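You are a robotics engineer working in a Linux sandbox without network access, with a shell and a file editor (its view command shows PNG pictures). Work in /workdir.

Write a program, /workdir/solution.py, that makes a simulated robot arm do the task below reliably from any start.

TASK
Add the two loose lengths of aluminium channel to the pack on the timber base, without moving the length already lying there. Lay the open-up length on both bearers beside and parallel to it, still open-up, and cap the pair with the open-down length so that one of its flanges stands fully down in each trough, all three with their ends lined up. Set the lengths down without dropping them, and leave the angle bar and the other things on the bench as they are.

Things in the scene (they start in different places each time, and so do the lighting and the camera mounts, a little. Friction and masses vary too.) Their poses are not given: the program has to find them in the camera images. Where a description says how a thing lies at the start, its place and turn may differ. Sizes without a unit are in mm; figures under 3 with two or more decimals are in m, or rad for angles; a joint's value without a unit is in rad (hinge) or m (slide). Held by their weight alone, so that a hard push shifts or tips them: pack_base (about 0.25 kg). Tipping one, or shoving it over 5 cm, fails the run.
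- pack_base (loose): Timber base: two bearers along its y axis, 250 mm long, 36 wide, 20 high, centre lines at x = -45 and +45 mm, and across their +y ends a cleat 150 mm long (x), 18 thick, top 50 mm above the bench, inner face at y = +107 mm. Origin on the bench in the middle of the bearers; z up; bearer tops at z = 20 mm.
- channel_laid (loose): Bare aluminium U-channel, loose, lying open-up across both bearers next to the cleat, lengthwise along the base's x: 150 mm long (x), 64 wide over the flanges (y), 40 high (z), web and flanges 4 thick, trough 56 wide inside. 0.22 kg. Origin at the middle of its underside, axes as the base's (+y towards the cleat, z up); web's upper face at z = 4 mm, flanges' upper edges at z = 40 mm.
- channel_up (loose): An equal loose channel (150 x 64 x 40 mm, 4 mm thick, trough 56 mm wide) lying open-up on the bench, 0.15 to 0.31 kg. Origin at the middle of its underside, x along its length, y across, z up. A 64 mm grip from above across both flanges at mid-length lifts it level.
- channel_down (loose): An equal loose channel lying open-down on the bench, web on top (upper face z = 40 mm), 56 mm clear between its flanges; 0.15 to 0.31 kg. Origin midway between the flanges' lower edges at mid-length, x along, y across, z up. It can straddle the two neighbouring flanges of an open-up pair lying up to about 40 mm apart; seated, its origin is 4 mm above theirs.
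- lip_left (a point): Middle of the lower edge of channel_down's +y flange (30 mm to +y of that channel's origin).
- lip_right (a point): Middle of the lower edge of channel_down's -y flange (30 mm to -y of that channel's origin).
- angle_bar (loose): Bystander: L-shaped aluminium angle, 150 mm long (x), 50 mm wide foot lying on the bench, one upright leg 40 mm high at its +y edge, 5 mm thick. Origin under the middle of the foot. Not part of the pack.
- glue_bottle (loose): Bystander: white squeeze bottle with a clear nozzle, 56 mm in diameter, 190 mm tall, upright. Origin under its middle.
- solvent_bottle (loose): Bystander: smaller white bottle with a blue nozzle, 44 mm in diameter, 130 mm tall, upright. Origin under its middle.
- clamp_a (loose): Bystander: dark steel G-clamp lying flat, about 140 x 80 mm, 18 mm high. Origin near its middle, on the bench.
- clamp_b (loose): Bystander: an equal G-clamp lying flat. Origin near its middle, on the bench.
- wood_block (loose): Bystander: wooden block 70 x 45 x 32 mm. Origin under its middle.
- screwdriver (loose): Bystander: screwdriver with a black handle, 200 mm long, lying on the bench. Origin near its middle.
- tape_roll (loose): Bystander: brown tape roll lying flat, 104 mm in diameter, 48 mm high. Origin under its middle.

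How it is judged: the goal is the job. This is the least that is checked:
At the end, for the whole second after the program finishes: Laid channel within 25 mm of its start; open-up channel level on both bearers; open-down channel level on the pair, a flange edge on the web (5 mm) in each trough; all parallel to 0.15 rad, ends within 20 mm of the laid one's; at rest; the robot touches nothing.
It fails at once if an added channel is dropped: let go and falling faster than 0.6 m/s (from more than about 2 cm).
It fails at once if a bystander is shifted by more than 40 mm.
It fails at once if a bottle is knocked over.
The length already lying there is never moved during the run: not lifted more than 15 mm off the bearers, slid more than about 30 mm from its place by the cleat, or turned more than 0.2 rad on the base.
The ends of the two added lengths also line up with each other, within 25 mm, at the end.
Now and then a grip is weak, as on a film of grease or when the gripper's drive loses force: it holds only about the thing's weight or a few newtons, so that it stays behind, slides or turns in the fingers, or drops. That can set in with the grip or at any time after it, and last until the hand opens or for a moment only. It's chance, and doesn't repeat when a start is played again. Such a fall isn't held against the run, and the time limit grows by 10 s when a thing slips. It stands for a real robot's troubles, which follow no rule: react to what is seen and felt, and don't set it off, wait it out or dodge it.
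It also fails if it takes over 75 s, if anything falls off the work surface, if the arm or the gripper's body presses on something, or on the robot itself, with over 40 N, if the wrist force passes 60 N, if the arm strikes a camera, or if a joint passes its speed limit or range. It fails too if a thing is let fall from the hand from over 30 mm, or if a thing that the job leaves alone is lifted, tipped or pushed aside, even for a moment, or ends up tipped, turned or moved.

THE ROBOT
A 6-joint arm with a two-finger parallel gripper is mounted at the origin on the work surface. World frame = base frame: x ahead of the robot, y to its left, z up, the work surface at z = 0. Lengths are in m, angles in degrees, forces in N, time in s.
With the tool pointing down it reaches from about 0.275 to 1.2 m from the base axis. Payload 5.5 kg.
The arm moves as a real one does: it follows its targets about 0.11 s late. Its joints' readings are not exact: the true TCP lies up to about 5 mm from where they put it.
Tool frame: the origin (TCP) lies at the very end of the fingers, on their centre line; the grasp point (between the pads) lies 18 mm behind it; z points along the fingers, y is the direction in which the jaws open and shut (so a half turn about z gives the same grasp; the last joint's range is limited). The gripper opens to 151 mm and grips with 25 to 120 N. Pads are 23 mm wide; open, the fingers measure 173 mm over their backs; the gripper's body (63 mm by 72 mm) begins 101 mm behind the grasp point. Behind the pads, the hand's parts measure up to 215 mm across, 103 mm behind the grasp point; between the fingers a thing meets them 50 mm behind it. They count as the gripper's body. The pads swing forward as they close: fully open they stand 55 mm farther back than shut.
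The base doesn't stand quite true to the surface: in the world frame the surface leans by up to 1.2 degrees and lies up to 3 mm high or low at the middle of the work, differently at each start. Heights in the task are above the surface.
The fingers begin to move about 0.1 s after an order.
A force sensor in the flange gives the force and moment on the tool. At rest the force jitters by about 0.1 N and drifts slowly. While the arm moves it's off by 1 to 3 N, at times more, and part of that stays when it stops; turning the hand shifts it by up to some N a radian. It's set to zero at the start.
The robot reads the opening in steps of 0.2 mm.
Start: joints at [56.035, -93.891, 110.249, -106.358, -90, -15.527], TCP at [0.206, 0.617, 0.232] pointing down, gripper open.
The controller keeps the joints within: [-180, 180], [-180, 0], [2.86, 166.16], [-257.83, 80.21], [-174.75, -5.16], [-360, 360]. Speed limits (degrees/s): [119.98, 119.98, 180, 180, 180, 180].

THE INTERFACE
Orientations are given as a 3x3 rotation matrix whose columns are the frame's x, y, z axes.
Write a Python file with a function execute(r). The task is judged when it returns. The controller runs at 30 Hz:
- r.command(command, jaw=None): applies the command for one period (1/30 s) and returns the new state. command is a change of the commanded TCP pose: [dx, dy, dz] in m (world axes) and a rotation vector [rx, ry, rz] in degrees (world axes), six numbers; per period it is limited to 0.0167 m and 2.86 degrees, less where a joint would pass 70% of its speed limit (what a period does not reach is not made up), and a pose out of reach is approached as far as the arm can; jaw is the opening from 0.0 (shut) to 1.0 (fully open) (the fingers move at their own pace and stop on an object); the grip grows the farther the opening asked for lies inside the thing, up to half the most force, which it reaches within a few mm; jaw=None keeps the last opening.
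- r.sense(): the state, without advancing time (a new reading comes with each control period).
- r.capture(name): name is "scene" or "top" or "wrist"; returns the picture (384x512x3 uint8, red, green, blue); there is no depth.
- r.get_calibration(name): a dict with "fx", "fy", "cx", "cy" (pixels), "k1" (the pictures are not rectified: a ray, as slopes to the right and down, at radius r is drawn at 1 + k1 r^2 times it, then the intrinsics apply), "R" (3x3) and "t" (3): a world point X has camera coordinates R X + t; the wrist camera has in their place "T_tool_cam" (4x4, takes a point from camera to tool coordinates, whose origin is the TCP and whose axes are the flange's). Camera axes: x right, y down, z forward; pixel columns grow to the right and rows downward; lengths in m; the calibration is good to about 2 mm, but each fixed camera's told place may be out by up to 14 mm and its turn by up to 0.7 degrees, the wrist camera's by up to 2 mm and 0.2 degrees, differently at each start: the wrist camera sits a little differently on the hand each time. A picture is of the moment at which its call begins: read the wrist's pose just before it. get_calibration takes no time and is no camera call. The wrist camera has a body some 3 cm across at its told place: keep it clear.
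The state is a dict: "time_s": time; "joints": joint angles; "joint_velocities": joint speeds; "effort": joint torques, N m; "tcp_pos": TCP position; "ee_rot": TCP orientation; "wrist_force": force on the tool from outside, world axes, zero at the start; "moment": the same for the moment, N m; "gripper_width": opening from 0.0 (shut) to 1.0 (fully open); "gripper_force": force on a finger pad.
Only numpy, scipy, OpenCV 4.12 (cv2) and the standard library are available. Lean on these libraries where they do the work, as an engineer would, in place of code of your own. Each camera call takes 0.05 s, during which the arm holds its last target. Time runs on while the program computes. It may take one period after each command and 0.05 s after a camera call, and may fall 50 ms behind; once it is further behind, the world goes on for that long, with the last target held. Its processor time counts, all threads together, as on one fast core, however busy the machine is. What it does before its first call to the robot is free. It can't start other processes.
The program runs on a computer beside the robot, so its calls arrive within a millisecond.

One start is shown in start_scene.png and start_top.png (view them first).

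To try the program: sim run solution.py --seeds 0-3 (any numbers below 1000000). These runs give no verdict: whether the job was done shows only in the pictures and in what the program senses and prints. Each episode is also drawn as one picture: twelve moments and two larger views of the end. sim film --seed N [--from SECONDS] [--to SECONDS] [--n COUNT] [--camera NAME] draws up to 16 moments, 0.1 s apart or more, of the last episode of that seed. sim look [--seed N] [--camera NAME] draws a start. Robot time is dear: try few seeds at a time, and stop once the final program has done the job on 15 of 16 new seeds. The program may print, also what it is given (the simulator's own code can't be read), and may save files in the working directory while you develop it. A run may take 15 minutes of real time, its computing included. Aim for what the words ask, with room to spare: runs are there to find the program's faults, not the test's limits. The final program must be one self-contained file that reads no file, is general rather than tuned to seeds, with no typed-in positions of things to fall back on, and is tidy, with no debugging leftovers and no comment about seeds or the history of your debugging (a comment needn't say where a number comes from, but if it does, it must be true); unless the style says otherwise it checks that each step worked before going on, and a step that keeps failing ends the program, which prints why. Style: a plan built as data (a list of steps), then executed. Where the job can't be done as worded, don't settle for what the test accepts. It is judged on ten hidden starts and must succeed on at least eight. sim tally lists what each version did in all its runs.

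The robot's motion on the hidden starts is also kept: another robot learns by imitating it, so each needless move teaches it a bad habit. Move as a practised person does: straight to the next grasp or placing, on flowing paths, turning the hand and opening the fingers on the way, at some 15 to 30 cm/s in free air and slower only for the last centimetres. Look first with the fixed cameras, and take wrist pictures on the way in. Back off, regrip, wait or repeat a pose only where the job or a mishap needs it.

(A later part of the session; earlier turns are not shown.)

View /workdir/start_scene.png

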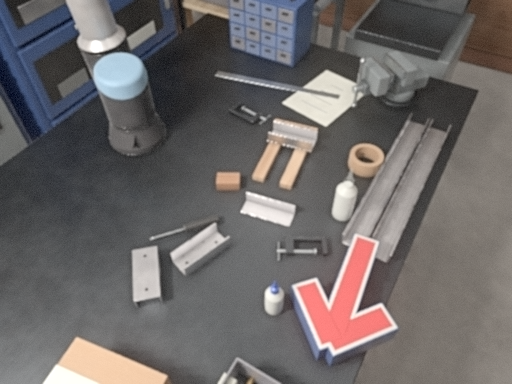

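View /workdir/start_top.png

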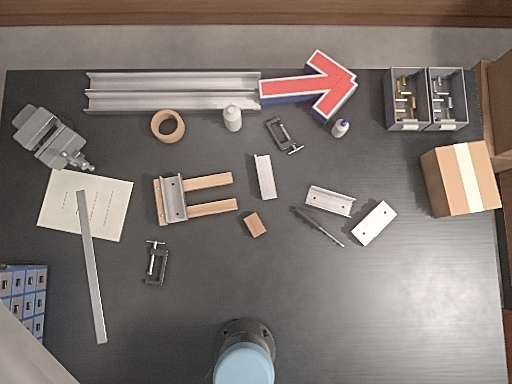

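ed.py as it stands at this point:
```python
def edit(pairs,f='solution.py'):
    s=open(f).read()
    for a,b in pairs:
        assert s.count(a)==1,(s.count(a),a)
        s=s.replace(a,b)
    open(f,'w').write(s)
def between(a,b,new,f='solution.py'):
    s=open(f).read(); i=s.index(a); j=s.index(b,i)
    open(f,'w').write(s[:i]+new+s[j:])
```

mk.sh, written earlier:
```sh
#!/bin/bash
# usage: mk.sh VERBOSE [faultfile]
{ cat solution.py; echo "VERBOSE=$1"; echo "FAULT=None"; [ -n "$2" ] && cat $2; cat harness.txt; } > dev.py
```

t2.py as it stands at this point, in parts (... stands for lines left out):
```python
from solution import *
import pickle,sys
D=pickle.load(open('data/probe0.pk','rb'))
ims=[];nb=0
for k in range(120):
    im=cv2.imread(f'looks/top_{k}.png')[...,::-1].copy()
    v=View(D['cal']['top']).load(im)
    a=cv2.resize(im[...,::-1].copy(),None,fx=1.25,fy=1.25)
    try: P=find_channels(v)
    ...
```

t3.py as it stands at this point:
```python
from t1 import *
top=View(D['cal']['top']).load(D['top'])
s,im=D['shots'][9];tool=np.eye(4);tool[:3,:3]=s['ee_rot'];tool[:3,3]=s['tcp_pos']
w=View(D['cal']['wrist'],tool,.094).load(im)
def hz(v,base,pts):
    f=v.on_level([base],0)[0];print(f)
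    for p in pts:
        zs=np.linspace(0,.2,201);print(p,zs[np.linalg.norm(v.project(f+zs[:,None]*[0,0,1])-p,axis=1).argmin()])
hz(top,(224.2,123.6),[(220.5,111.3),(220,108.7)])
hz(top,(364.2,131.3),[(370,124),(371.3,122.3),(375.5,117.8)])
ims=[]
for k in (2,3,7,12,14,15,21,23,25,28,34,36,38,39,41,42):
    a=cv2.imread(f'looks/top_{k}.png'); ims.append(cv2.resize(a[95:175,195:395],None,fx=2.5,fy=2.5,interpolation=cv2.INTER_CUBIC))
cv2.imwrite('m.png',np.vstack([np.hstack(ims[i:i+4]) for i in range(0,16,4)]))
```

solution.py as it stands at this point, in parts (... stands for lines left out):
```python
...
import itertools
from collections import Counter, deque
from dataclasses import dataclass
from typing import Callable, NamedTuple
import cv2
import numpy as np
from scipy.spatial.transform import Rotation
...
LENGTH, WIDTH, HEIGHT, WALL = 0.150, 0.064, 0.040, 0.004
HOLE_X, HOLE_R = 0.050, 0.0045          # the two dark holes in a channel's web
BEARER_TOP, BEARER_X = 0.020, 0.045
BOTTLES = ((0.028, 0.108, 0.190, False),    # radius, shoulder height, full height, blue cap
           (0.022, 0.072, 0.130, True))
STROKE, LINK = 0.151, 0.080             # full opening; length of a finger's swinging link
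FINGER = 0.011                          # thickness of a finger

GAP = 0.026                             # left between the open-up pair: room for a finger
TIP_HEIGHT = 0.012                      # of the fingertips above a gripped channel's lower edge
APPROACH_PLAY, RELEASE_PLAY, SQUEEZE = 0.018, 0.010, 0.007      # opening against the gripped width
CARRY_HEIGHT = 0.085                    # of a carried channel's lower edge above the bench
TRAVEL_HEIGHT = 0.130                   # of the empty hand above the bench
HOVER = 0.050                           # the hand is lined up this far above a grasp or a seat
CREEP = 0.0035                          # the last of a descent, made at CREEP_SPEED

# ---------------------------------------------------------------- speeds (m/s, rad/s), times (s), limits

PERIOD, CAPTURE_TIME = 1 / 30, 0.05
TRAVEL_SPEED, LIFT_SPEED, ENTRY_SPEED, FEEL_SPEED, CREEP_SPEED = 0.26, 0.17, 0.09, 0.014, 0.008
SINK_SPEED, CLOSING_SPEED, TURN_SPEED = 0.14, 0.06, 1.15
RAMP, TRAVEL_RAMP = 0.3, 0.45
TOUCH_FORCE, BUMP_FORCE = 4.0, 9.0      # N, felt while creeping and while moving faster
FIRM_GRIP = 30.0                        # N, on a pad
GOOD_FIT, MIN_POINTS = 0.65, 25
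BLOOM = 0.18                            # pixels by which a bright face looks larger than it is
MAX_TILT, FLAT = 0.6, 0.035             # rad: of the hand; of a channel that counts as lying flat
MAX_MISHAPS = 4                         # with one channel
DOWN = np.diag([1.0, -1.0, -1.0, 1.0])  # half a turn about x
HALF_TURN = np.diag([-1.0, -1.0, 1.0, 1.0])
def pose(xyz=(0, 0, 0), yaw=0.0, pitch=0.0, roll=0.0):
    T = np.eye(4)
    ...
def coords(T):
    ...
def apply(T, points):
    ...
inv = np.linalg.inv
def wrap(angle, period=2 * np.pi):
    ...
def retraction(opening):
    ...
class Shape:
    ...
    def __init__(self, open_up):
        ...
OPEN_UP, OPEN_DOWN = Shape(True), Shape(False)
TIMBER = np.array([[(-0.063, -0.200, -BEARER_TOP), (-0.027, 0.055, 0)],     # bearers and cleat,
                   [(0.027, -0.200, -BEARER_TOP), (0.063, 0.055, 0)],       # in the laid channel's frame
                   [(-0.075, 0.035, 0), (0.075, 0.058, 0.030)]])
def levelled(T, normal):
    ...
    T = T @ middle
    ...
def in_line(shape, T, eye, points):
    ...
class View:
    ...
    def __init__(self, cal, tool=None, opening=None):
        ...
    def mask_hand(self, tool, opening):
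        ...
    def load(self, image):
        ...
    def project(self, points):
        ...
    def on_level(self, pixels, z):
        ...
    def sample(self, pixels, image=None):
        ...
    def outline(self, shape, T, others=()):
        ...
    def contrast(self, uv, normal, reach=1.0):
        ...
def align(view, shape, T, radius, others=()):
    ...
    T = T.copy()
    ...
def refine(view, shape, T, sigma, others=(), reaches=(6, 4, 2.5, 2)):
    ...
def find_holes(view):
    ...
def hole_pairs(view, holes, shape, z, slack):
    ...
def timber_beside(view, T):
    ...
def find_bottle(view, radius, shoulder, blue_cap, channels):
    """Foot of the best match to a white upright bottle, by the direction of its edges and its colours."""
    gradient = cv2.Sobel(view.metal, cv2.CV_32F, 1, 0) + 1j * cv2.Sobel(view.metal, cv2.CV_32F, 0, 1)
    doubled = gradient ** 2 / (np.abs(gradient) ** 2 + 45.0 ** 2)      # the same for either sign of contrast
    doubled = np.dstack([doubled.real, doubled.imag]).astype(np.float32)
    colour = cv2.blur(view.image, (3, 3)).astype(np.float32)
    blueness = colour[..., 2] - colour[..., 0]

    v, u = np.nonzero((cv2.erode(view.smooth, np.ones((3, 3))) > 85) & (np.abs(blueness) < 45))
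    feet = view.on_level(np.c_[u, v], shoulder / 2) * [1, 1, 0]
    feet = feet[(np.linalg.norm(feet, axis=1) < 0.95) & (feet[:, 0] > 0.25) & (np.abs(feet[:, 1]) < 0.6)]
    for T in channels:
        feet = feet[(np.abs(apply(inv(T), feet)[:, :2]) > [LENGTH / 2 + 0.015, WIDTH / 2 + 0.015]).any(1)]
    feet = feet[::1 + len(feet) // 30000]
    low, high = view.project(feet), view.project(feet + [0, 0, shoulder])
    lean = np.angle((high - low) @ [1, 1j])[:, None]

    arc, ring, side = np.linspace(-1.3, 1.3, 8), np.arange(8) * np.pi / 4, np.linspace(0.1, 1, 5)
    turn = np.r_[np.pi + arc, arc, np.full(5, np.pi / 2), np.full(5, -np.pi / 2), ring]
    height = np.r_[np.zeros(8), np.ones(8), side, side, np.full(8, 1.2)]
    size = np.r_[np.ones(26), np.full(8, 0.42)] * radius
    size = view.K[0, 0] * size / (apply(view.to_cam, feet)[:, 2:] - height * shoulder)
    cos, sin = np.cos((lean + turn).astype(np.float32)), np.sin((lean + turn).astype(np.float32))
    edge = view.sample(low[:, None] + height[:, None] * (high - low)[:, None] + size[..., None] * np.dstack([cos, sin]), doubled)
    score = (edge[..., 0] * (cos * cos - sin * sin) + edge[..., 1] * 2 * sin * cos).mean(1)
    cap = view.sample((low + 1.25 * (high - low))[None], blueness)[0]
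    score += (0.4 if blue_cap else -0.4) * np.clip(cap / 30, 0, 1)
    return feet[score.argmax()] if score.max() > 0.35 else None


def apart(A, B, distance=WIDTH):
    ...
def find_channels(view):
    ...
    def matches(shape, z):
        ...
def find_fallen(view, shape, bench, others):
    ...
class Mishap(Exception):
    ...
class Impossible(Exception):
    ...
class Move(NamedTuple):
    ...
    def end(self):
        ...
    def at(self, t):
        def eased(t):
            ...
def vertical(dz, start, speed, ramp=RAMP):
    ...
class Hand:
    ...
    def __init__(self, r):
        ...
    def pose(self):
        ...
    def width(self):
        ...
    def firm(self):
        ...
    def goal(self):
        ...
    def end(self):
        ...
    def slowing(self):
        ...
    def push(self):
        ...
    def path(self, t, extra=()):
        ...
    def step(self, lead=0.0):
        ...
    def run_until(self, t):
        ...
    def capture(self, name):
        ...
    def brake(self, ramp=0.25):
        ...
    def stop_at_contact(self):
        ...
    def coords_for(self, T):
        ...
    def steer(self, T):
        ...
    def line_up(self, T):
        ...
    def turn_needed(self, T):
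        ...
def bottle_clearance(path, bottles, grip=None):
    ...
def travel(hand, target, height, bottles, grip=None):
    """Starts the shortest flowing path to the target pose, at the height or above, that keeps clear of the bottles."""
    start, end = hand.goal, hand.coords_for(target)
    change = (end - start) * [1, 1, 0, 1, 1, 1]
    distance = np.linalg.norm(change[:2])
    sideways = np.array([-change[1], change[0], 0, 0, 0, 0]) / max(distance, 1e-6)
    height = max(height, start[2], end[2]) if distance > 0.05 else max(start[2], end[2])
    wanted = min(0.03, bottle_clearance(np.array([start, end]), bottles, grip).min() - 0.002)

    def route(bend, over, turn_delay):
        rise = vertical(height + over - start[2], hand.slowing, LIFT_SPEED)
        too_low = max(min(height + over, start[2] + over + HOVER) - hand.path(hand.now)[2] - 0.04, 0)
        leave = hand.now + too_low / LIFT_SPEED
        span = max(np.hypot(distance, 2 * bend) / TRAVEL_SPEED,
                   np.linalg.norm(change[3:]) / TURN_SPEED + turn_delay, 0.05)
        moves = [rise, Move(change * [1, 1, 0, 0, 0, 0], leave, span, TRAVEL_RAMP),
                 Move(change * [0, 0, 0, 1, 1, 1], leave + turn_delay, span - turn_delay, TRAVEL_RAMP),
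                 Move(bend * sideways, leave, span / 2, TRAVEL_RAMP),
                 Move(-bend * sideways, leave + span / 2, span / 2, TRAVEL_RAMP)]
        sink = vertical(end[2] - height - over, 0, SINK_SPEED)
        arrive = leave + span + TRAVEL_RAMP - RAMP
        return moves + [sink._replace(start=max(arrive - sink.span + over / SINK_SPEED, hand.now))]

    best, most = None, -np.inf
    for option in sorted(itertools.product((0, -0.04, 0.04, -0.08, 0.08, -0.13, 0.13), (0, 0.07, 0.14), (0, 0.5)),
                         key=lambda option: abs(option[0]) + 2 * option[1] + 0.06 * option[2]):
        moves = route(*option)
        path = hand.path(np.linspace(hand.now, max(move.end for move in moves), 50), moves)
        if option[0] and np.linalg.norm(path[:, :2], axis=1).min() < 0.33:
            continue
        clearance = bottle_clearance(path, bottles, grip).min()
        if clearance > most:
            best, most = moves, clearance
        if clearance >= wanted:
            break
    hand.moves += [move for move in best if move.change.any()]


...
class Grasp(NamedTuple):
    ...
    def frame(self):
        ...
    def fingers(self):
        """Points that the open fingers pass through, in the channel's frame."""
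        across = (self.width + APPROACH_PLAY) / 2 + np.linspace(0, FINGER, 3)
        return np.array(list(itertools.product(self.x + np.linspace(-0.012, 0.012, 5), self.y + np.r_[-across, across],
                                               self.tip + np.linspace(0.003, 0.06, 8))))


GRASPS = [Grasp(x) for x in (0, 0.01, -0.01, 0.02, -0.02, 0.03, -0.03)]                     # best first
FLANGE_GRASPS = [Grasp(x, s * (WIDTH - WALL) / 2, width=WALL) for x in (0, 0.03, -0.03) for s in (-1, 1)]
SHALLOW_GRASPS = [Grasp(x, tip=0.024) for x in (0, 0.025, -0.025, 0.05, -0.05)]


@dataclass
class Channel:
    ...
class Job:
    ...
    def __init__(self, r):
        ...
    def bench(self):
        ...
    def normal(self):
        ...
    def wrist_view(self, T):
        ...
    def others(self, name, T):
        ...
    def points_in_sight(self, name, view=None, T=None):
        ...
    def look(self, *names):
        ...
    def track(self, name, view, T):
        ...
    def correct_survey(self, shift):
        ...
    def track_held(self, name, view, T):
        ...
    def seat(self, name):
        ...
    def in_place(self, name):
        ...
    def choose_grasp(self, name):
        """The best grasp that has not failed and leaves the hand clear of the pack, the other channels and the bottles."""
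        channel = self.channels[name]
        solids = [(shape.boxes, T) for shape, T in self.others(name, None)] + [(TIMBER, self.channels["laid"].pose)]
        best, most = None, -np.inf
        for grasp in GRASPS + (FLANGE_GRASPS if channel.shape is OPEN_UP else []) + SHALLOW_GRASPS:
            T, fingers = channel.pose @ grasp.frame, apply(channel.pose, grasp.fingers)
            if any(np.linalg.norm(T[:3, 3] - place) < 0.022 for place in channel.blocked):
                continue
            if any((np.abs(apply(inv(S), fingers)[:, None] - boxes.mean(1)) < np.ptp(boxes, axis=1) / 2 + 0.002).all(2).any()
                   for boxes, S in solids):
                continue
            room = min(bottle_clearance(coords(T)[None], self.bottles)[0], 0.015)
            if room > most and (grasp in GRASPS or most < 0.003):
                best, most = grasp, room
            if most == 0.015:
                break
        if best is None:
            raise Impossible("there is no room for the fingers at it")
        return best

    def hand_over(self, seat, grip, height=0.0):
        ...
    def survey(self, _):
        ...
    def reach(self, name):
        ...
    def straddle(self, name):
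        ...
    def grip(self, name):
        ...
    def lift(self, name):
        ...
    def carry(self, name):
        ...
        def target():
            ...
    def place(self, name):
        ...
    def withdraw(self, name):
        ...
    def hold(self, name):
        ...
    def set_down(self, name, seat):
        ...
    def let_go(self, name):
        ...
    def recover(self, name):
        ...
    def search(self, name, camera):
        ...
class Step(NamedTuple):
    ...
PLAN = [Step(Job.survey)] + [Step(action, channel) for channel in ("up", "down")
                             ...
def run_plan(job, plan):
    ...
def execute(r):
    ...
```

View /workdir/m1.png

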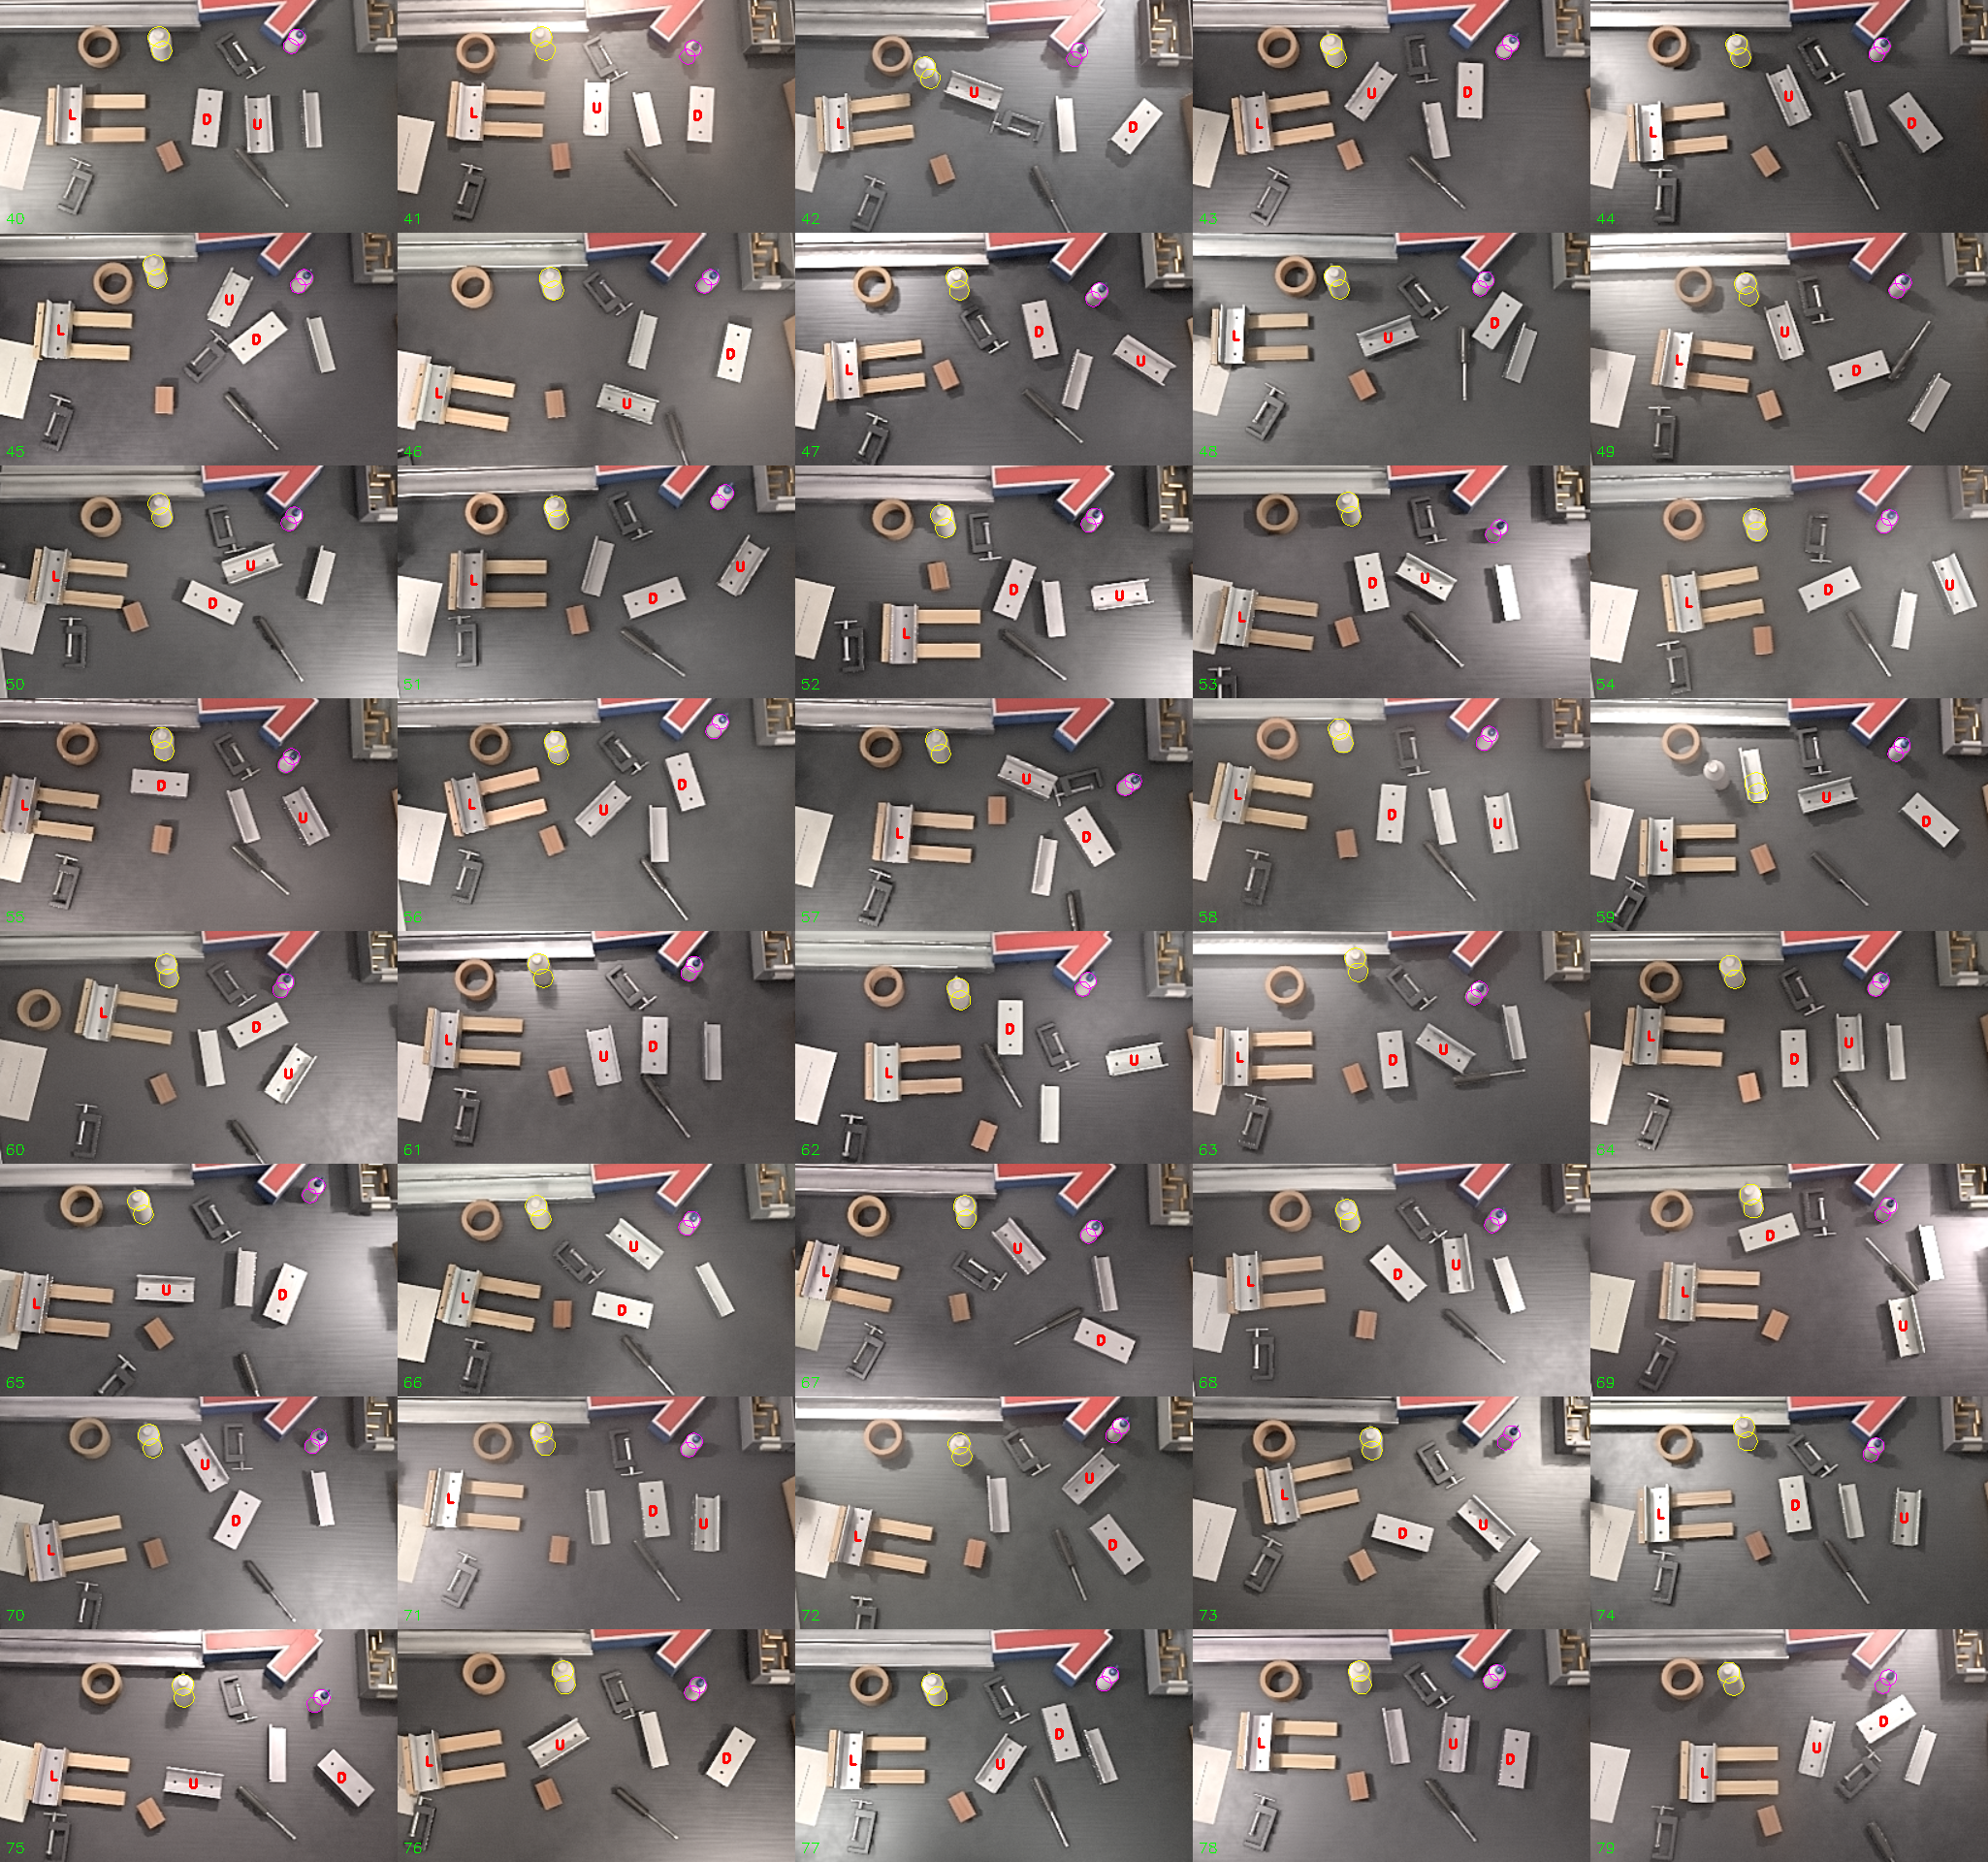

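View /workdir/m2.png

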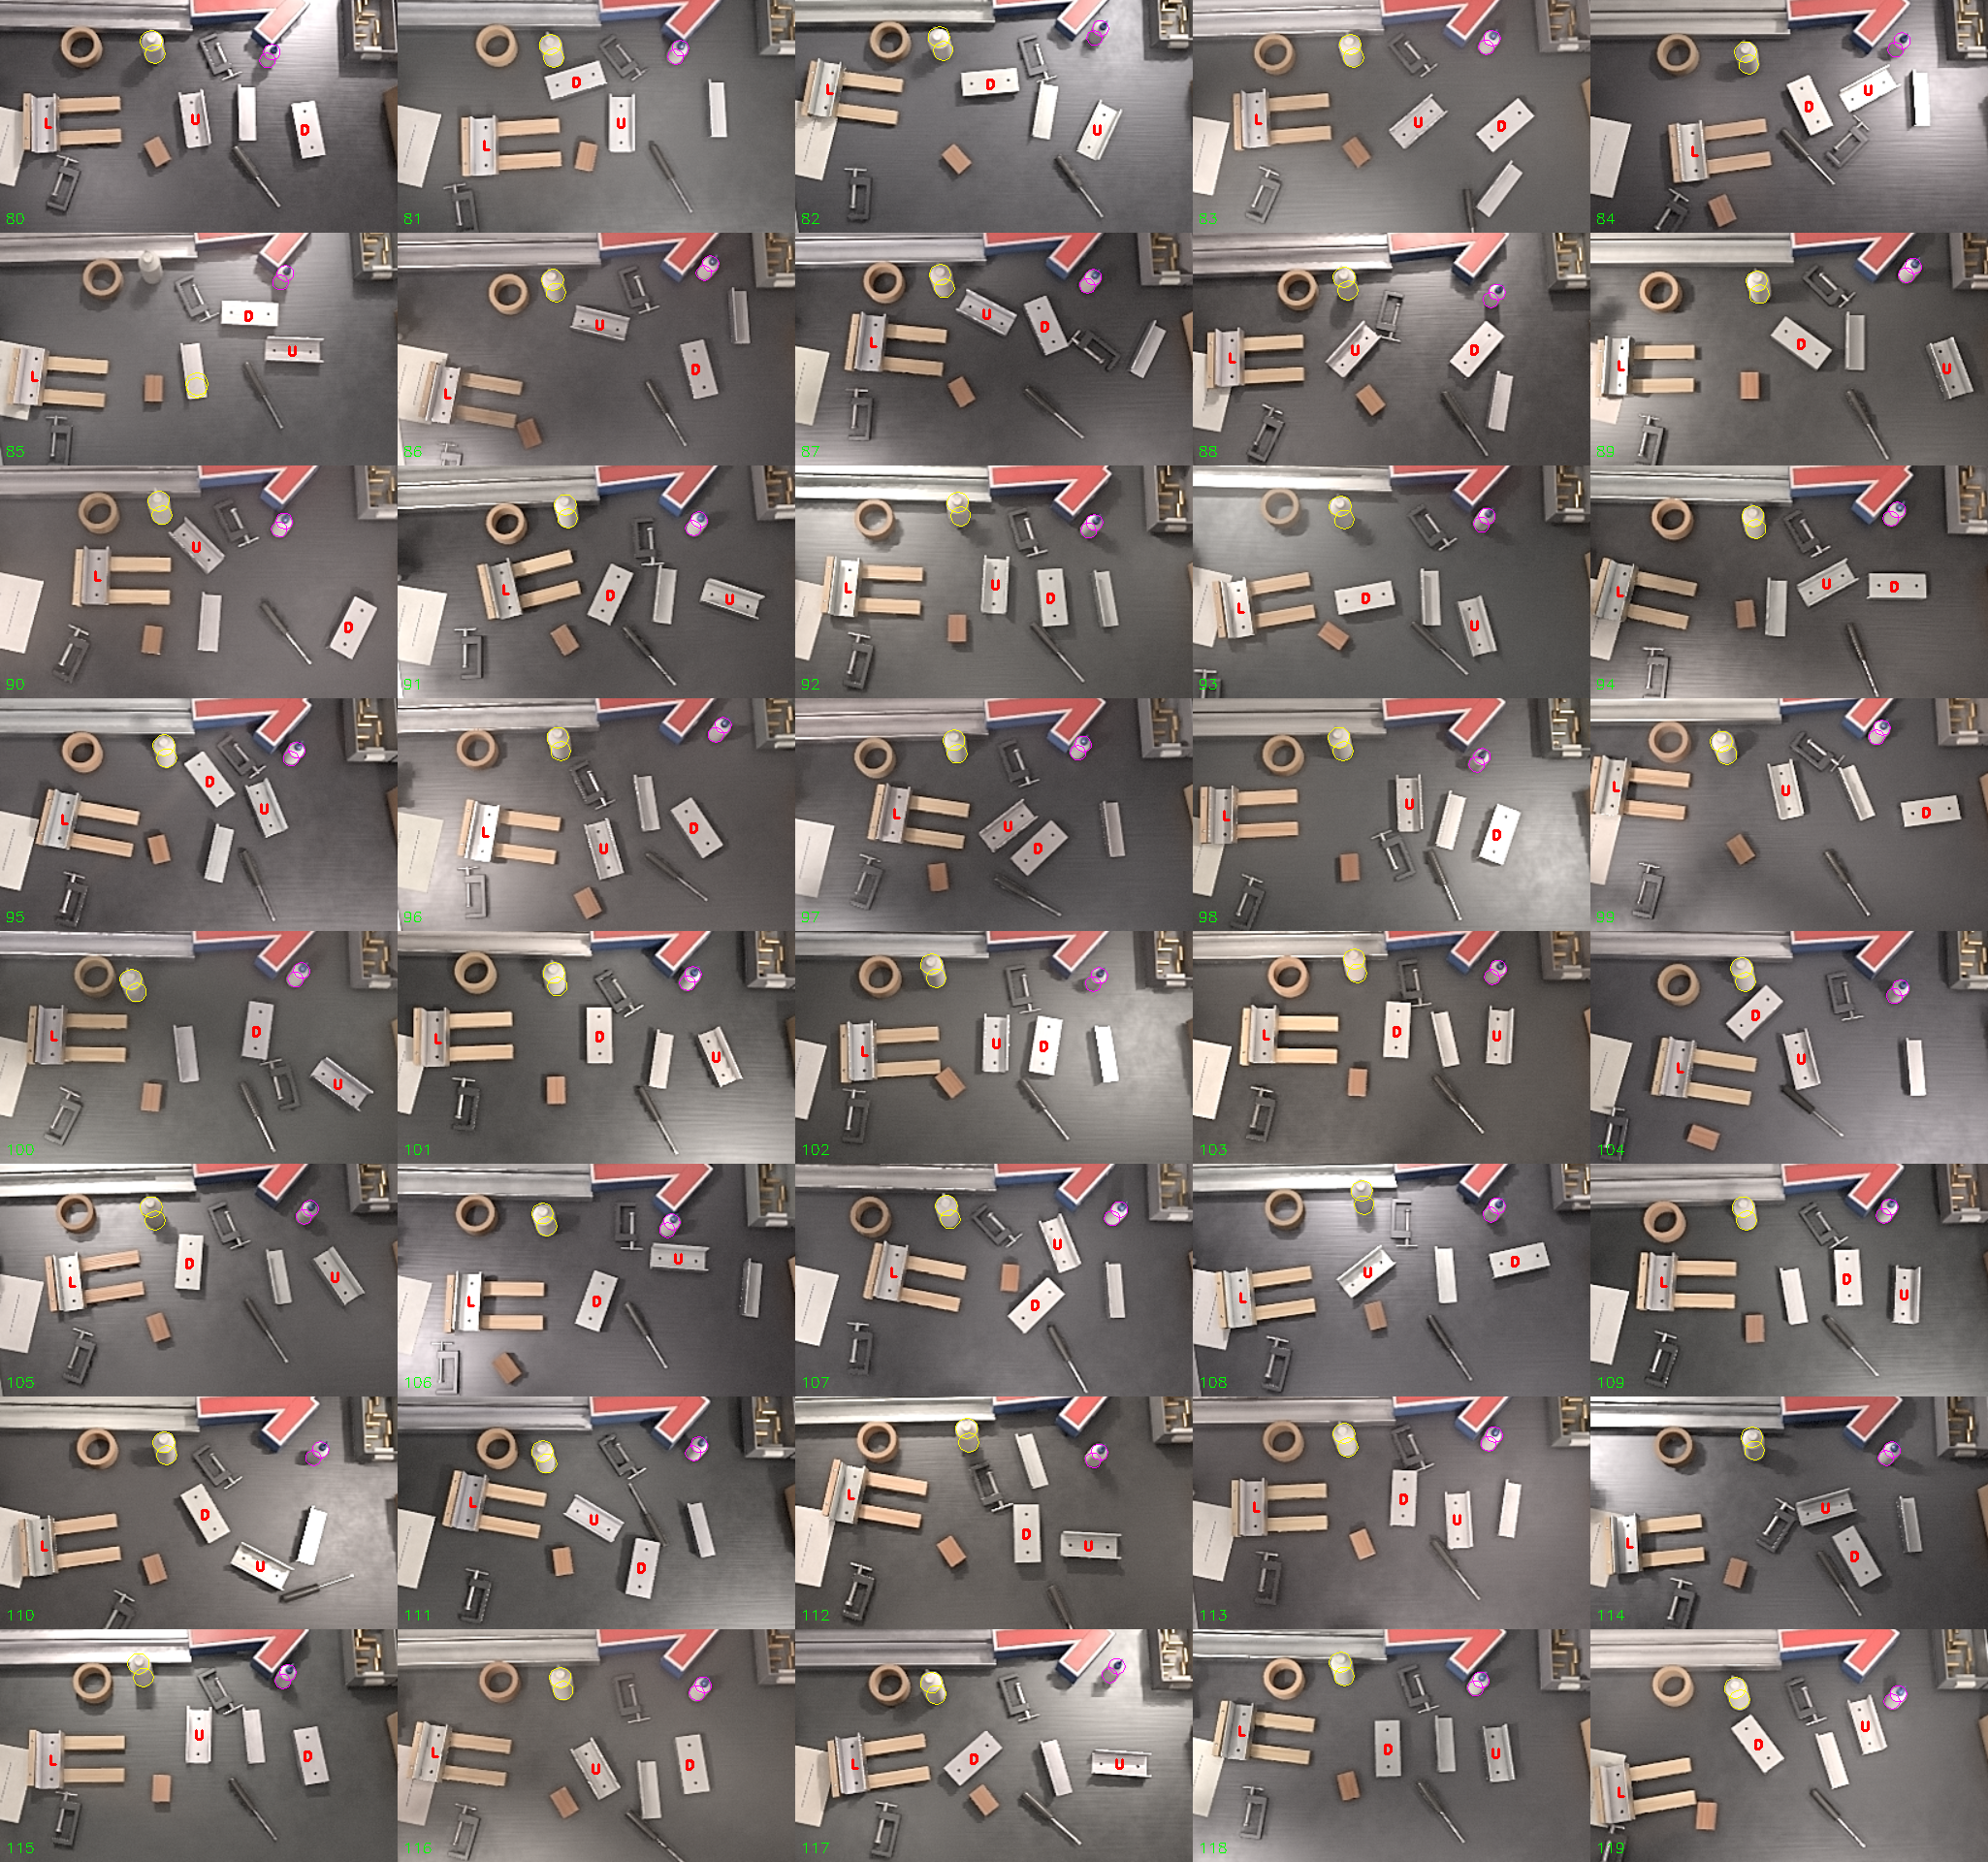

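```bash
cd /workdir; python3 - <<'E'
from ed import *
edit([("    score = (edge[..., 0] * (cos * cos - sin * sin) + edge[..., 1] * 2 * sin * cos).mean(1)\n",
"    score = np.average(edge[..., 0] * (cos * cos - sin * sin) + edge[..., 1] * 2 * sin * cos, axis=1,\n                       weights=np.r_[np.ones(16), np.full(10, 0.4), np.full(8, 1.3)])      # bars have straight sides too\n"),
("score.max() > 0.35","score.max() > 0.3")])
E
cat > t5.py <<'E'
from solution import *
import pickle,sys
np.set_printoptions(precision=0,suppress=True,linewidth=170)
D=pickle.load(open('data/probe0.pk','rb'));out=[]
for k in range(120):
    im=cv2.imread(f'looks/top_{k}.png')[...,::-1].copy()
    v=View(D['cal']['top']).load(im); P=find_channels(v)
    B=[(find_bottle(v,r,s,b,P),r,s,h) for r,s,h,b in BOTTLES]
    if any(b[0] is None for b in B) or B[0][0][0]<.68 or abs(B[0][0][1]-.09)>.08: print(k,'bottle?',[b[0] is not None and b[0]*1e3 for b in B])
    B=[b for b in B if b[0] is not None]; out.append((k,P,B))
    for n,T in zip(('seat','up','down'),(P[0]@pose((0,-.09,0)),P[1],P[2])):
        c=bottle_clearance(np.array([coords(T@Grasp(x).frame) for x in (0,.03,-.03,.05,-.05)]),B)*1e3
        if c[0]<20:
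            b=min(B,key=lambda b:np.linalg.norm(b[0]-T[:3,3])); print(k,n,c,apply(inv(T),b[0])[:2]*1e3,b[1]*1e3)
pickle.dump(out,open('layouts.pk','wb'))
E
python3 t5.py
```

```text
25 down [ -2.  25. -12.  40. -12.] [-45. -90.] 28.0
28 down [10.  9. 40.  9. 59.] [137. -38.] 28.0
32 bottle? [array([759.,  -1.,   0.]), array([ 760., -376.,    0.])]
34 bottle? [array([670., -25.,   0.]), array([ 700., -307.,    0.])]
42 bottle? [array([656., 112.,   0.]), array([ 714., -294.,    0.])]
55 down [ 1.  2.  2. 12. 11.] [ -1. 103.] 28.0
59 bottle? [array([646., 128.,   0.]), array([ 721., -371.,    0.])]
63 bottle? [array([701., 219.,   0.]), array([ 693., -300.,    0.])]
69 down [-6. -6.  3. -4. 20.] [ 17. -96.] 28.0
73 bottle? [array([725., -15.,   0.]), array([ 753., -389.,    0.])]
75 bottle? [array([687., -25.,   0.]), array([ 666., -392.,    0.])]
79 down [16. -7. 40. -8. 57.] [59. 88.] 22.0
81 down [ -6. -11.  19. -11.  35.] [ 37. -91.] 28.0
87 up [14. 12. 44. 12. 64.] [142. -14.] 28.0
92 bottle? [array([714., 259.,   0.]), array([ 697., -333.,    0.])]
95 down [19. 14. 41. 14. 59.] [132.  57.] 28.0
104 down [ 5. 31. -9. 46. -9.] [-51. -93.] 28.0
105 bottle? [array([708., 266.,   0.]), array([ 728., -364.,    0.])]
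106 up [ -8. -11.  18. -11.  33.] [ 32. -85.] 22.0
112 bottle? [array([752.,   5.,   0.]), array([ 701., -347.,    0.])]
119 up [12. 39.  0. 54.  0.] [-50.  96.] 22.0
119 down [11. 11. 41. 11. 61.] [139. -36.] 28.0
```

```bash
cd /workdir; python3 - <<'E'
from ed import *
between("    edge = view.sample(low[:, None]","    return feet[score",'''    outline = low[:, None] + height[:, None] * (high - low)[:, None] + size[..., None] * np.dstack([cos, sin])
    edge = view.sample(outline, doubled)
    score = np.average(edge[..., 0] * (cos * cos - sin * sin) + edge[..., 1] * 2 * sin * cos, axis=1,
                       weights=np.r_[np.ones(16), np.full(10, 0.5), np.full(8, 1.2)])      # bars have straight sides too
    score -= 0.5 * np.mean(view.sample(outline, blueness) < -35, axis=1)                   # the tape roll is round too
    cap = view.sample((low + 1.25 * (high - low))[None], blueness)[0]
    score += (0.4 if blue_cap else -0.4) * np.clip(cap / 30, 0, 1)
''')
edit([("GRASPS = [Grasp(x) for x in (0, 0.01, -0.01, 0.02, -0.02, 0.03, -0.03)]                     # best first","GRASPS = [Grasp(x) for x in sorted(np.arange(-5, 6) * 0.011, key=abs)]      # best first"),
("self.bottles)[0], 0.015)","self.bottles)[0], BOTTLE_ROOM)"),("if most == 0.015:","if most == BOTTLE_ROOM:"),
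("CREEP = 0.0035","BOTTLE_ROOM = 0.016                     # wanted between a bottle and the hand at a grasp\nCREEP = 0.0035")])
E
python3 t5.py | grep '?'
cat > t6.py <<'E'
from solution import *
import pickle,time
np.set_printoptions(precision=0,suppress=True,linewidth=170)
class R:
    def __init__(s): s.T=pose((.206,.617,.232),1.249);s.t=0;s.log=[]
    def sense(s): return dict(time_s=s.t,ee_rot=(s.T@DOWN)[:3,:3],tcp_pos=s.T[:3,3].copy(),wrist_force=np.zeros(3),gripper_width=.5,gripper_force=0)
    def get_calibration(s,n): return None
    def command(s,c,j):
        s.T[:3,3]+=c[:3];s.T[:3,:3]=Rotation.from_rotvec(c[3:],degrees=True).as_matrix()@s.T[:3,:3];s.t+=1/30;s.log.append(coords(s.T));return s.sense()
for k,P,B in pickle.load(open('layouts.pk','rb')):
    r=R();j=Job(r);h=j.hand;j.bottles=B
    j.channels={n:Channel(s,T) for n,s,T in zip(('laid','up','down'),(OPEN_UP,OPEN_UP,OPEN_DOWN),P)}
    res=[];mx=0;info=[]
    def leg(target,height,grip):
        global mx
        t0=time.process_time();n=len(r.log);a=h.goal;travel(h,target,height,B,grip);mx=max(mx,time.process_time()-t0)
        h.run_until(h.slowing);h.moves.append(vertical(-HOVER,h.now,ENTRY_SPEED));h.run_until(h.end)
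        p=np.array(r.log[n:]);d=(h.goal-a)[:2];d/=np.linalg.norm(d)
        res.append(bottle_clearance(p,B,grip).min()*1e3);info.append((int(np.abs((p[:,:2]-a[:2])@[-d[1],d[0]]).max()*1e3),int(p[:,2].max()*1e3)))
    gx=[]
    for n in('up','down'):
        c=j.channels[n];g=j.choose_grasp(n);gx.append((round(g.x*1e3),g.width,g.tip))
        ab=min((pose((0,0,HOVER))@g.frame@t for t in(np.eye(4),HALF_TURN)),key=lambda a:h.turn_needed(c.pose@a))
        leg(c.pose@ab,TRAVEL_HEIGHT,None);G=inv(h.pose)@c.pose
        h.moves.append(vertical(CARRY_HEIGHT,h.now,LIFT_SPEED));h.run_until(h.now+.45)
        leg(j.hand_over(j.seat(n),G,HOVER),CARRY_HEIGHT-G[2,3],G);c.pose=h.pose@G
        h.moves.append(vertical(TRAVEL_HEIGHT-h.goal[2],h.now,LIFT_SPEED));h.run_until(h.now+.45)
    if min(res)<28 or any(i[0]>10 for i in info) or any(g!=(0,WIDTH,TIP_HEIGHT) for g in gx): print(k,np.array(res),info,[g if g[1:]!=(WIDTH,TIP_HEIGHT) else g[0] for g in gx],round(r.t,1),round(mx,3))
E
python3 t6.py
```

```text
32 bottle? [array([759.,  -1.,   0.]), array([ 760., -376.,    0.])]
34 bottle? [array([670., -25.,   0.]), array([ 700., -307.,    0.])]
42 bottle? [array([656., 112.,   0.]), array([ 714., -294.,    0.])]
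59 bottle? [array([646., 128.,   0.]), array([ 721., -371.,    0.])]
73 bottle? [array([725., -15.,   0.]), array([ 753., -389.,    0.])]
75 bottle? [array([687., -25.,   0.]), array([ 666., -392.,    0.])]
112 bottle? [array([752.,   5.,   0.]), array([ 701., -347.,    0.])]
6 [ 30.  30. 160. 159.] [(0, 232), (122, 90), (0, 130), (0, 92)] [0, 0] 18.4 0.008
16 [ 95.  50. 108.  82.] [(0, 232), (35, 92), (0, 130), (0, 92)] [0, 0] 16.0 0.002
25 [122. 113.  18.  21.] [(0, 232), (0, 90), (0, 130), (0, 90)] [0, 22] 12.4 0.021
28 [ 93. 106.  53.  34.] [(0, 232), (0, 90), (0, 129), (0, 90)] [0, -44] 13.4 0.001
34 [70. 32. 92. 88.] [(0, 232), (74, 90), (0, 130), (0, 90)] [0, 0] 16.0 0.004
42 [ 9. 24. 67. 46.] [(37, 232), (69, 160), (0, 130), (37, 90)] [0, 0] 16.8 0.011
45 [63. 39. 87. 58.] [(0, 232), (35, 92), (0, 130), (0, 92)] [0, 0] 14.7 0.002
48 [86. 34. 21. 33.] [(0, 232), (0, 92), (0, 130), (0, 232)] [0, 0] 17.0 0.014
49 [22. 31. 90. 90.] [(0, 232), (0, 90), (0, 130), (0, 91)] [0, 0] 13.1 0.001
55 [69. 42. 14. 22.] [(0, 232), (0, 90), (70, 130), (0, 161)] [0, 55] 16.4 0.021
56 [95. 37. 55. 40.] [(0, 232), (0, 91), (0, 130), (36, 91)] [0, 0] 14.1 0.002
60 [158.  39.  54.  30.] [(0, 232), (0, 91), (0, 130), (35, 92)] [0, 0] 14.2 0.002
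62 [136.  92.  56.  46.] [(0, 232), (0, 90), (0, 130), (34, 90)] [0, 0] 14.8 0.002
67 [ 37.  45. 135. 121.] [(0, 232), (72, 90), (0, 130), (0, 90)] [0, 0] 16.7 0.004
69 [184. 122.  24.  27.] [(0, 232), (0, 92), (114, 130), (71, 92)] [0, -55] 14.9 0.005
70 [ 59.  32. 135. 115.] [(0, 232), (35, 91), (0, 130), (0, 90)] [0, 0] 14.3 0.003
79 [132. 111.  26.  33.] [(0, 232), (0, 92), (0, 130), (36, 92)] [0, -11] 13.5 0.003
81 [119.  97.  21.  25.] [(0, 232), (0, 91), (114, 130), (0, 161)] [0, -33] 13.7 0.02
82 [191.  58.  37.  36.] [(0, 232), (0, 90), (35, 130), (35, 91)] [0, 0] 15.5 0.002
87 [25. 32. 76. 47.] [(0, 232), (33, 92), (0, 130), (0, 91)] [-11, 0] 13.2 0.002
90 [12. 34. 90. 94.] [(0, 232), (31, 91), (0, 130), (0, 92)] [0, 0] 14.8 0.002
95 [78. 73. 22. 29.] [(0, 232), (0, 90), (0, 130), (117, 90)] [0, -11] 14.5 0.006
99 [81. 34. 55. 39.] [(0, 232), (35, 92), (0, 130), (37, 91)] [0, 0] 16.7 0.002
100 [187.  47.  71.  50.] [(0, 232), (0, 90), (0, 130), (36, 92)] [0, 0] 16.7 0.002
104 [129. 119.  24.  28.] [(0, 232), (0, 91), (0, 129), (0, 92)] [0, 22] 11.7 0.001
106 [ 21.  29. 115.  97.] [(0, 302), (73, 90), (0, 130), (0, 91)] [-33, 0] 14.9 0.005
119 [21. 36. 22. 35.] [(0, 232), (0, 90), (0, 130), (0, 91)] [11, -11] 14.7 0.001
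```

```bash
cd /workdir; python3 - <<'E'
from ed import *
between("    height = max(height, start[2]","    best, most = None, -np.inf\n    for option",'''    wanted = min(0.03, bottle_clearance(np.array([start, end]), bottles, grip).min() - 0.003)

    def route(bend, over, turn_delay):
        """A path that bows out sideways, keeps this much higher from end to end, and turns the hand this much later."""
        cruise = max(start[2], end[2], height + over if distance > 0.05 else 0)
        too_low = max(min(cruise, start[2] + over + HOVER) - hand.path(hand.now)[2] - 0.04, 0)
        leave = hand.now + too_low / LIFT_SPEED
        span = max(np.hypot(distance, 2 * bend) / TRAVEL_SPEED,
                   np.linalg.norm(change[3:]) / TURN_SPEED + turn_delay, 0.05)
        sink = vertical(end[2] - cruise, 0, SINK_SPEED)
        sink_at = leave + span + TRAVEL_RAMP - RAMP - max(sink.span - over / SINK_SPEED, 0)
        return [vertical(cruise - start[2], hand.slowing, LIFT_SPEED),
                Move(change * [1, 1, 0, 0, 0, 0], leave, span, TRAVEL_RAMP),
                Move(change * [0, 0, 0, 1, 1, 1], leave + turn_delay, span - turn_delay, TRAVEL_RAMP),
                Move(bend * sideways, leave, span / 2, TRAVEL_RAMP),
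                Move(-bend * sideways, leave + span / 2, span / 2, TRAVEL_RAMP),
                sink._replace(start=max(sink_at, hand.now))]

''')
E
python3 t6.py | awk '{print}' | head -40
cat > f1.txt <<'E'
def make_fault(phase,name,delay,dur=0.3,jaw=0.47):
    done=[0]
    def hook(P,t):
        if not done[0] and P.phase[:2]==(phase,name) and t>P.phase[2]+delay:
            done[0]=1;P.until=t+dur;P.jaw=jaw;print('  FAULT',phase,name,round(t,2))
    return hook
def both(*h): return lambda P,t:[x(P,t) for x in h]
E
cp f1.txt f.txt; echo "FAULT=both(make_fault('carry','up',0.9),make_fault('carry','down',0.8))" >> f.txt; ./mk.sh 1 f.txt; sim run dev.py --seeds 3
```

```text
6 [ 30.  30. 160. 159.] [(0, 232), (122, 90), (0, 130), (0, 92)] [0, 0] 18.4 0.007
16 [ 95.  50. 108.  82.] [(0, 232), (35, 92), (0, 130), (0, 92)] [0, 0] 16.0 0.002
25 [122. 113.  18.  21.] [(0, 232), (0, 90), (0, 130), (0, 90)] [0, 22] 12.4 0.019
28 [ 93. 106.  53.  34.] [(0, 232), (0, 90), (0, 129), (0, 90)] [0, -44] 13.4 0.001
34 [70. 32. 92. 88.] [(0, 232), (74, 90), (0, 130), (0, 90)] [0, 0] 16.0 0.004
42 [ 9. 24. 67. 46.] [(37, 232), (69, 160), (0, 130), (37, 90)] [0, 0] 16.8 0.01
45 [63. 39. 87. 58.] [(0, 232), (35, 92), (0, 130), (0, 92)] [0, 0] 14.7 0.002
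48 [86. 34. 21. 33.] [(0, 232), (0, 92), (0, 130), (0, 230)] [0, 0] 17.0 0.012
49 [22. 31. 90. 90.] [(0, 232), (0, 90), (0, 130), (0, 91)] [0, 0] 13.1 0.001
55 [69. 42. 12. 22.] [(0, 232), (0, 90), (35, 130), (0, 160)] [0, 55] 16.3 0.018
56 [95. 37. 55. 40.] [(0, 232), (0, 91), (0, 130), (36, 91)] [0, 0] 14.1 0.002
60 [158.  39.  54.  30.] [(0, 232), (0, 91), (0, 130), (35, 92)] [0, 0] 14.2 0.002
62 [136.  92.  56.  46.] [(0, 232), (0, 90), (0, 130), (34, 90)] [0, 0] 14.8 0.002
67 [ 37.  45. 135. 121.] [(0, 232), (72, 90), (0, 130), (0, 90)] [0, 0] 16.7 0.004
69 [184. 122.  22.  27.] [(0, 232), (0, 92), (68, 130), (71, 92)] [0, -55] 14.7 0.005
70 [ 59.  32. 135. 115.] [(0, 232), (35, 91), (0, 130), (0, 90)] [0, 0] 14.3 0.002
79 [132. 111.  26.  33.] [(0, 232), (0, 92), (0, 130), (36, 92)] [0, -11] 13.5 0.003
81 [119.  97.  19.  25.] [(0, 232), (0, 91), (68, 130), (0, 160)] [0, -33] 13.4 0.019
82 [191.  58.  37.  36.] [(0, 232), (0, 90), (35, 130), (35, 91)] [0, 0] 15.5 0.002
87 [25. 32. 76. 47.] [(0, 232), (33, 92), (0, 130), (0, 91)] [-11, 0] 13.2 0.002
90 [12. 34. 90. 94.] [(0, 232), (31, 91), (0, 130), (0, 92)] [0, 0] 14.8 0.002
95 [78. 73. 22. 26.] [(0, 232), (0, 90), (0, 130), (71, 90)] [0, -11] 14.3 0.005
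99 [81. 34. 55. 39.] [(0, 232), (35, 92), (0, 130), (37, 91)] [0, 0] 16.7 0.002
100 [187.  47.  71.  50.] [(0, 232), (0, 90), (0, 130), (36, 92)] [0, 0] 16.7 0.002
104 [129. 119.  24.  27.] [(0, 232), (0, 91), (0, 129), (0, 92)] [0, 22] 11.5 0.001
106 [ 21.  29. 115.  97.] [(0, 232), (73, 90), (0, 130), (0, 91)] [-33, 0] 14.7 0.005
119 [21. 36. 22. 35.] [(0, 232), (0, 90), (0, 130), (0, 91)] [11, -11] 14.7 0.001
seed 3: ran (26.14 s, 0.24 s of it while the program computed)
  peaks (forces smoothed over 0.04 s; joint_speed as a share of its limit): {'wrist_N': 11.03, 'joint_speed': 0.33}
  printed:
    0.00 survey None
    [array([558.4, 272.8,  20.5,  -4.7,  -0. ,   0. ]), array([ 558.8, -375.1,    0.4,    1.1,    0. ,   -0. ]), array([514.4, -79.7,   0.9, 172.4,   0. ,  -0. ])] [array([750.5,  17.4,   0. ]), array([ 720.5, -353.9,    0. ])]
    0.00 reach up
       4.09 track up True 82 0.97 [ 556.4 -370.8   -2.5    1.2   -0.4   -0.1] hand [ 513.3 -246.8  139.8   10.2]
       4.41 track up True 76 0.97 [ 556.2 -370.2   -2.6    1.4   -0.5   -0. ] hand [ 539.  -321.3   93.6    4.8]
    4.41 straddle up
    5.11 grip up
    5.54 lift up
       5.99 track_held up True 0 0.95 [ 0.3 -0.4 -5.3  0.1 -0.  -0. ] hand [ 555.8 -369.8   27.8    1.4]
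    5.99 carry up
      FAULT carry up 6.92
       7.88 track_held up False 0 0.12 [ 0.3 -0.4 -5.3  0.1 -0.  -0. ] hand [552.3 -90.7  87.9  -1.7]
    carry up: it slipped out of the fingers
       fallen True [ 558.6 -144.    -0.7   -0.6   -1.2   -0.1] 0.98 0.02
       9.16 track laid True 86 0.86 [559.9 278.   19.4  -5.   -0.6  -0. ] hand [525.9  83.8 186.8  -3.9]
       9.16 track up True 56 0.96 [ 558.6 -144.3   -1.3   -0.9   -0.6   -0.1] hand [525.9  83.8 186.8  -3.9]
       9.16 track down False 78 0.25 [515.9 -74.5  -0.2 172.4   0.   -0. ] hand [525.9  83.8 186.8  -3.9]
    9.16 reach up
       9.84 track up True 78 0.95 [ 558.1 -144.    -1.4   -0.9   -0.6   -0.1] hand [558.6  -3.2 147.   -2.8]
       10.22 track up True 64 0.96 [ 557.2 -143.7   -1.6   -0.8   -0.6   -0.1] hand [593.9 -95.7  93.3  -1.5]
    10.22 straddle up
    12.62 grip up
    13.06 lift up
       13.57 track_held up True 0 0.86 [-55.8  -0.2  -6.9  -0.2   0.   -0. ] hand [ 611.8 -144.2   29.3   -0.8]
    13.57 carry up
       15.09 track_held up True 0 0.88 [-56.1   0.   -7.7  -0.4   0.   -0. ] hand [608.  134.4  91.1  -4.1]
       15.09 track laid True 71 0.84 [559.8 278.3  20.1  -5.   -0.5  -0. ] hand [608.  134.4  91.1  -4.1]
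    15.09 place up
       contact 16.52 dF 8.2 above plan -1.8
    16.69 withdraw up
       17.14 track laid True 46 0.92 [560.1 277.5  21.7  -4.6  -0.6  -0. ] hand [607.7 184.1  52.1  -4.5]
       17.14 track up True 53 0.88 [553.  188.6  20.6  -5.2  -0.6  -0. ] hand [607.7 184.1  52.1  -4.5]
    17.14 reach down
       18.12 track down False 47 0.41 [515.9 -74.5  -0.2 172.4   0.   -0. ] hand [562.5  55.3 130.2  -6.1]
       18.48 track down False 68 0.26 [515.9 -74.5  -0.2 172.4   0.   -0. ] hand [532.  -30.   90.9  -7.1]
       18.56 track down False 70 0.21 [515.9 -74.5  -0.2 172.4   0.   -0. ] hand [525.2 -48.5  78.5  -7.3]
       18.64 track down False 80 0.20 [515.9 -74.5  -0.2 172.4   0.   -0. ] hand [520.6 -61.2  68.3  -7.5]
       18.73 track down True 79 0.96 [ 513.7  -67.    -1.8 -175.1    0.6    0.1] hand [517.6 -69.5  60.5  -7.6]
    19.19 straddle down
    19.93 grip down
    20.36 lift down
       20.81 track_held down True 0 0.95 [  0.2  -0.4  -5.  179.9  -0.    0. ] hand [513.2 -66.7  28.7   4.9]
    20.81 carry down
      FAULT carry down 21.64
       21.73 track_held down True 0 0.93 [  0.2  -0.3  -5.  179.9  -0.    0. ] hand [533.6  75.9  91.9   0.3]
       21.73 track up True 78 0.92 [553.4 188.3  20.5  -4.8  -0.6   0. ] hand [533.6  75.9  91.9   0.3]
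       22.57 track_held down False 0 0.30 [  0.2  -0.3  -5.  179.9  -0.    0. ] hand [547.9 174.4  92.1  -2.7]
       22.57 track laid True 64 0.92 [560.3 278.2  20.2  -5.   -0.7   0. ] hand [547.9 174.4  92.1  -2.7]
       23.12 track_held down False 0 0.28 [  0.2  -0.3  -5.  179.9  -0.    0. ] hand [555.9 233.3  80.1  -4.6]
    23.12 place down
    place down: it slipped out of the fingers
       23.51 track laid True 40 0.95 [560.5 277.9  20.8  -5.   -0.7   0. ] hand [556.2 233.6  79.2  -4.8]
       23.51 track up True 47 0.95 [553.6 189.1  20.   -4.1  -0.7   0. ] hand [556.2 233.6  79.2  -4.8]
       23.51 track down False 75 0.29 [556.8 233.2  24.3  -4.9  -0.6   0. ] hand [556.2 233.6  79.2  -4.8]
       fallen False [ 541.2  117.5   20.6 -179.4    0.9   -0.7] 0.97 0.03
       24.52 track laid True 82 0.97 [560.7 278.   19.6  -5.2  -0.7   0.1] hand [532.1 235.6 190.3  -4.8]
       24.52 track up True 84 0.96 [554.1 188.8  19.2  -4.   -0.7   0. ] hand [532.1 235.6 190.3  -4.8]
       24.52 track down True 79 0.97 [ 541.   116.8   19.9 -179.5    0.7    0. ] hand [532.1 235.6 190.3  -4.8]
    24.52 reach down
    Stopped: there is no room for the fingers at it.
     rel up [  1.5 -89.4  -0.3   1.2  -0.   -0. ]
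     rel down [  -5.1 -162.3    0.5 -174.4   -0.    -0. ]
     bottles 2 hand clearance 70 residual [-0.  0. -0. -0.  0.  0.]
      data/run006.pk
seed 3 drawn, picture: /workdir/pics/film_7_3.png
1 run
```

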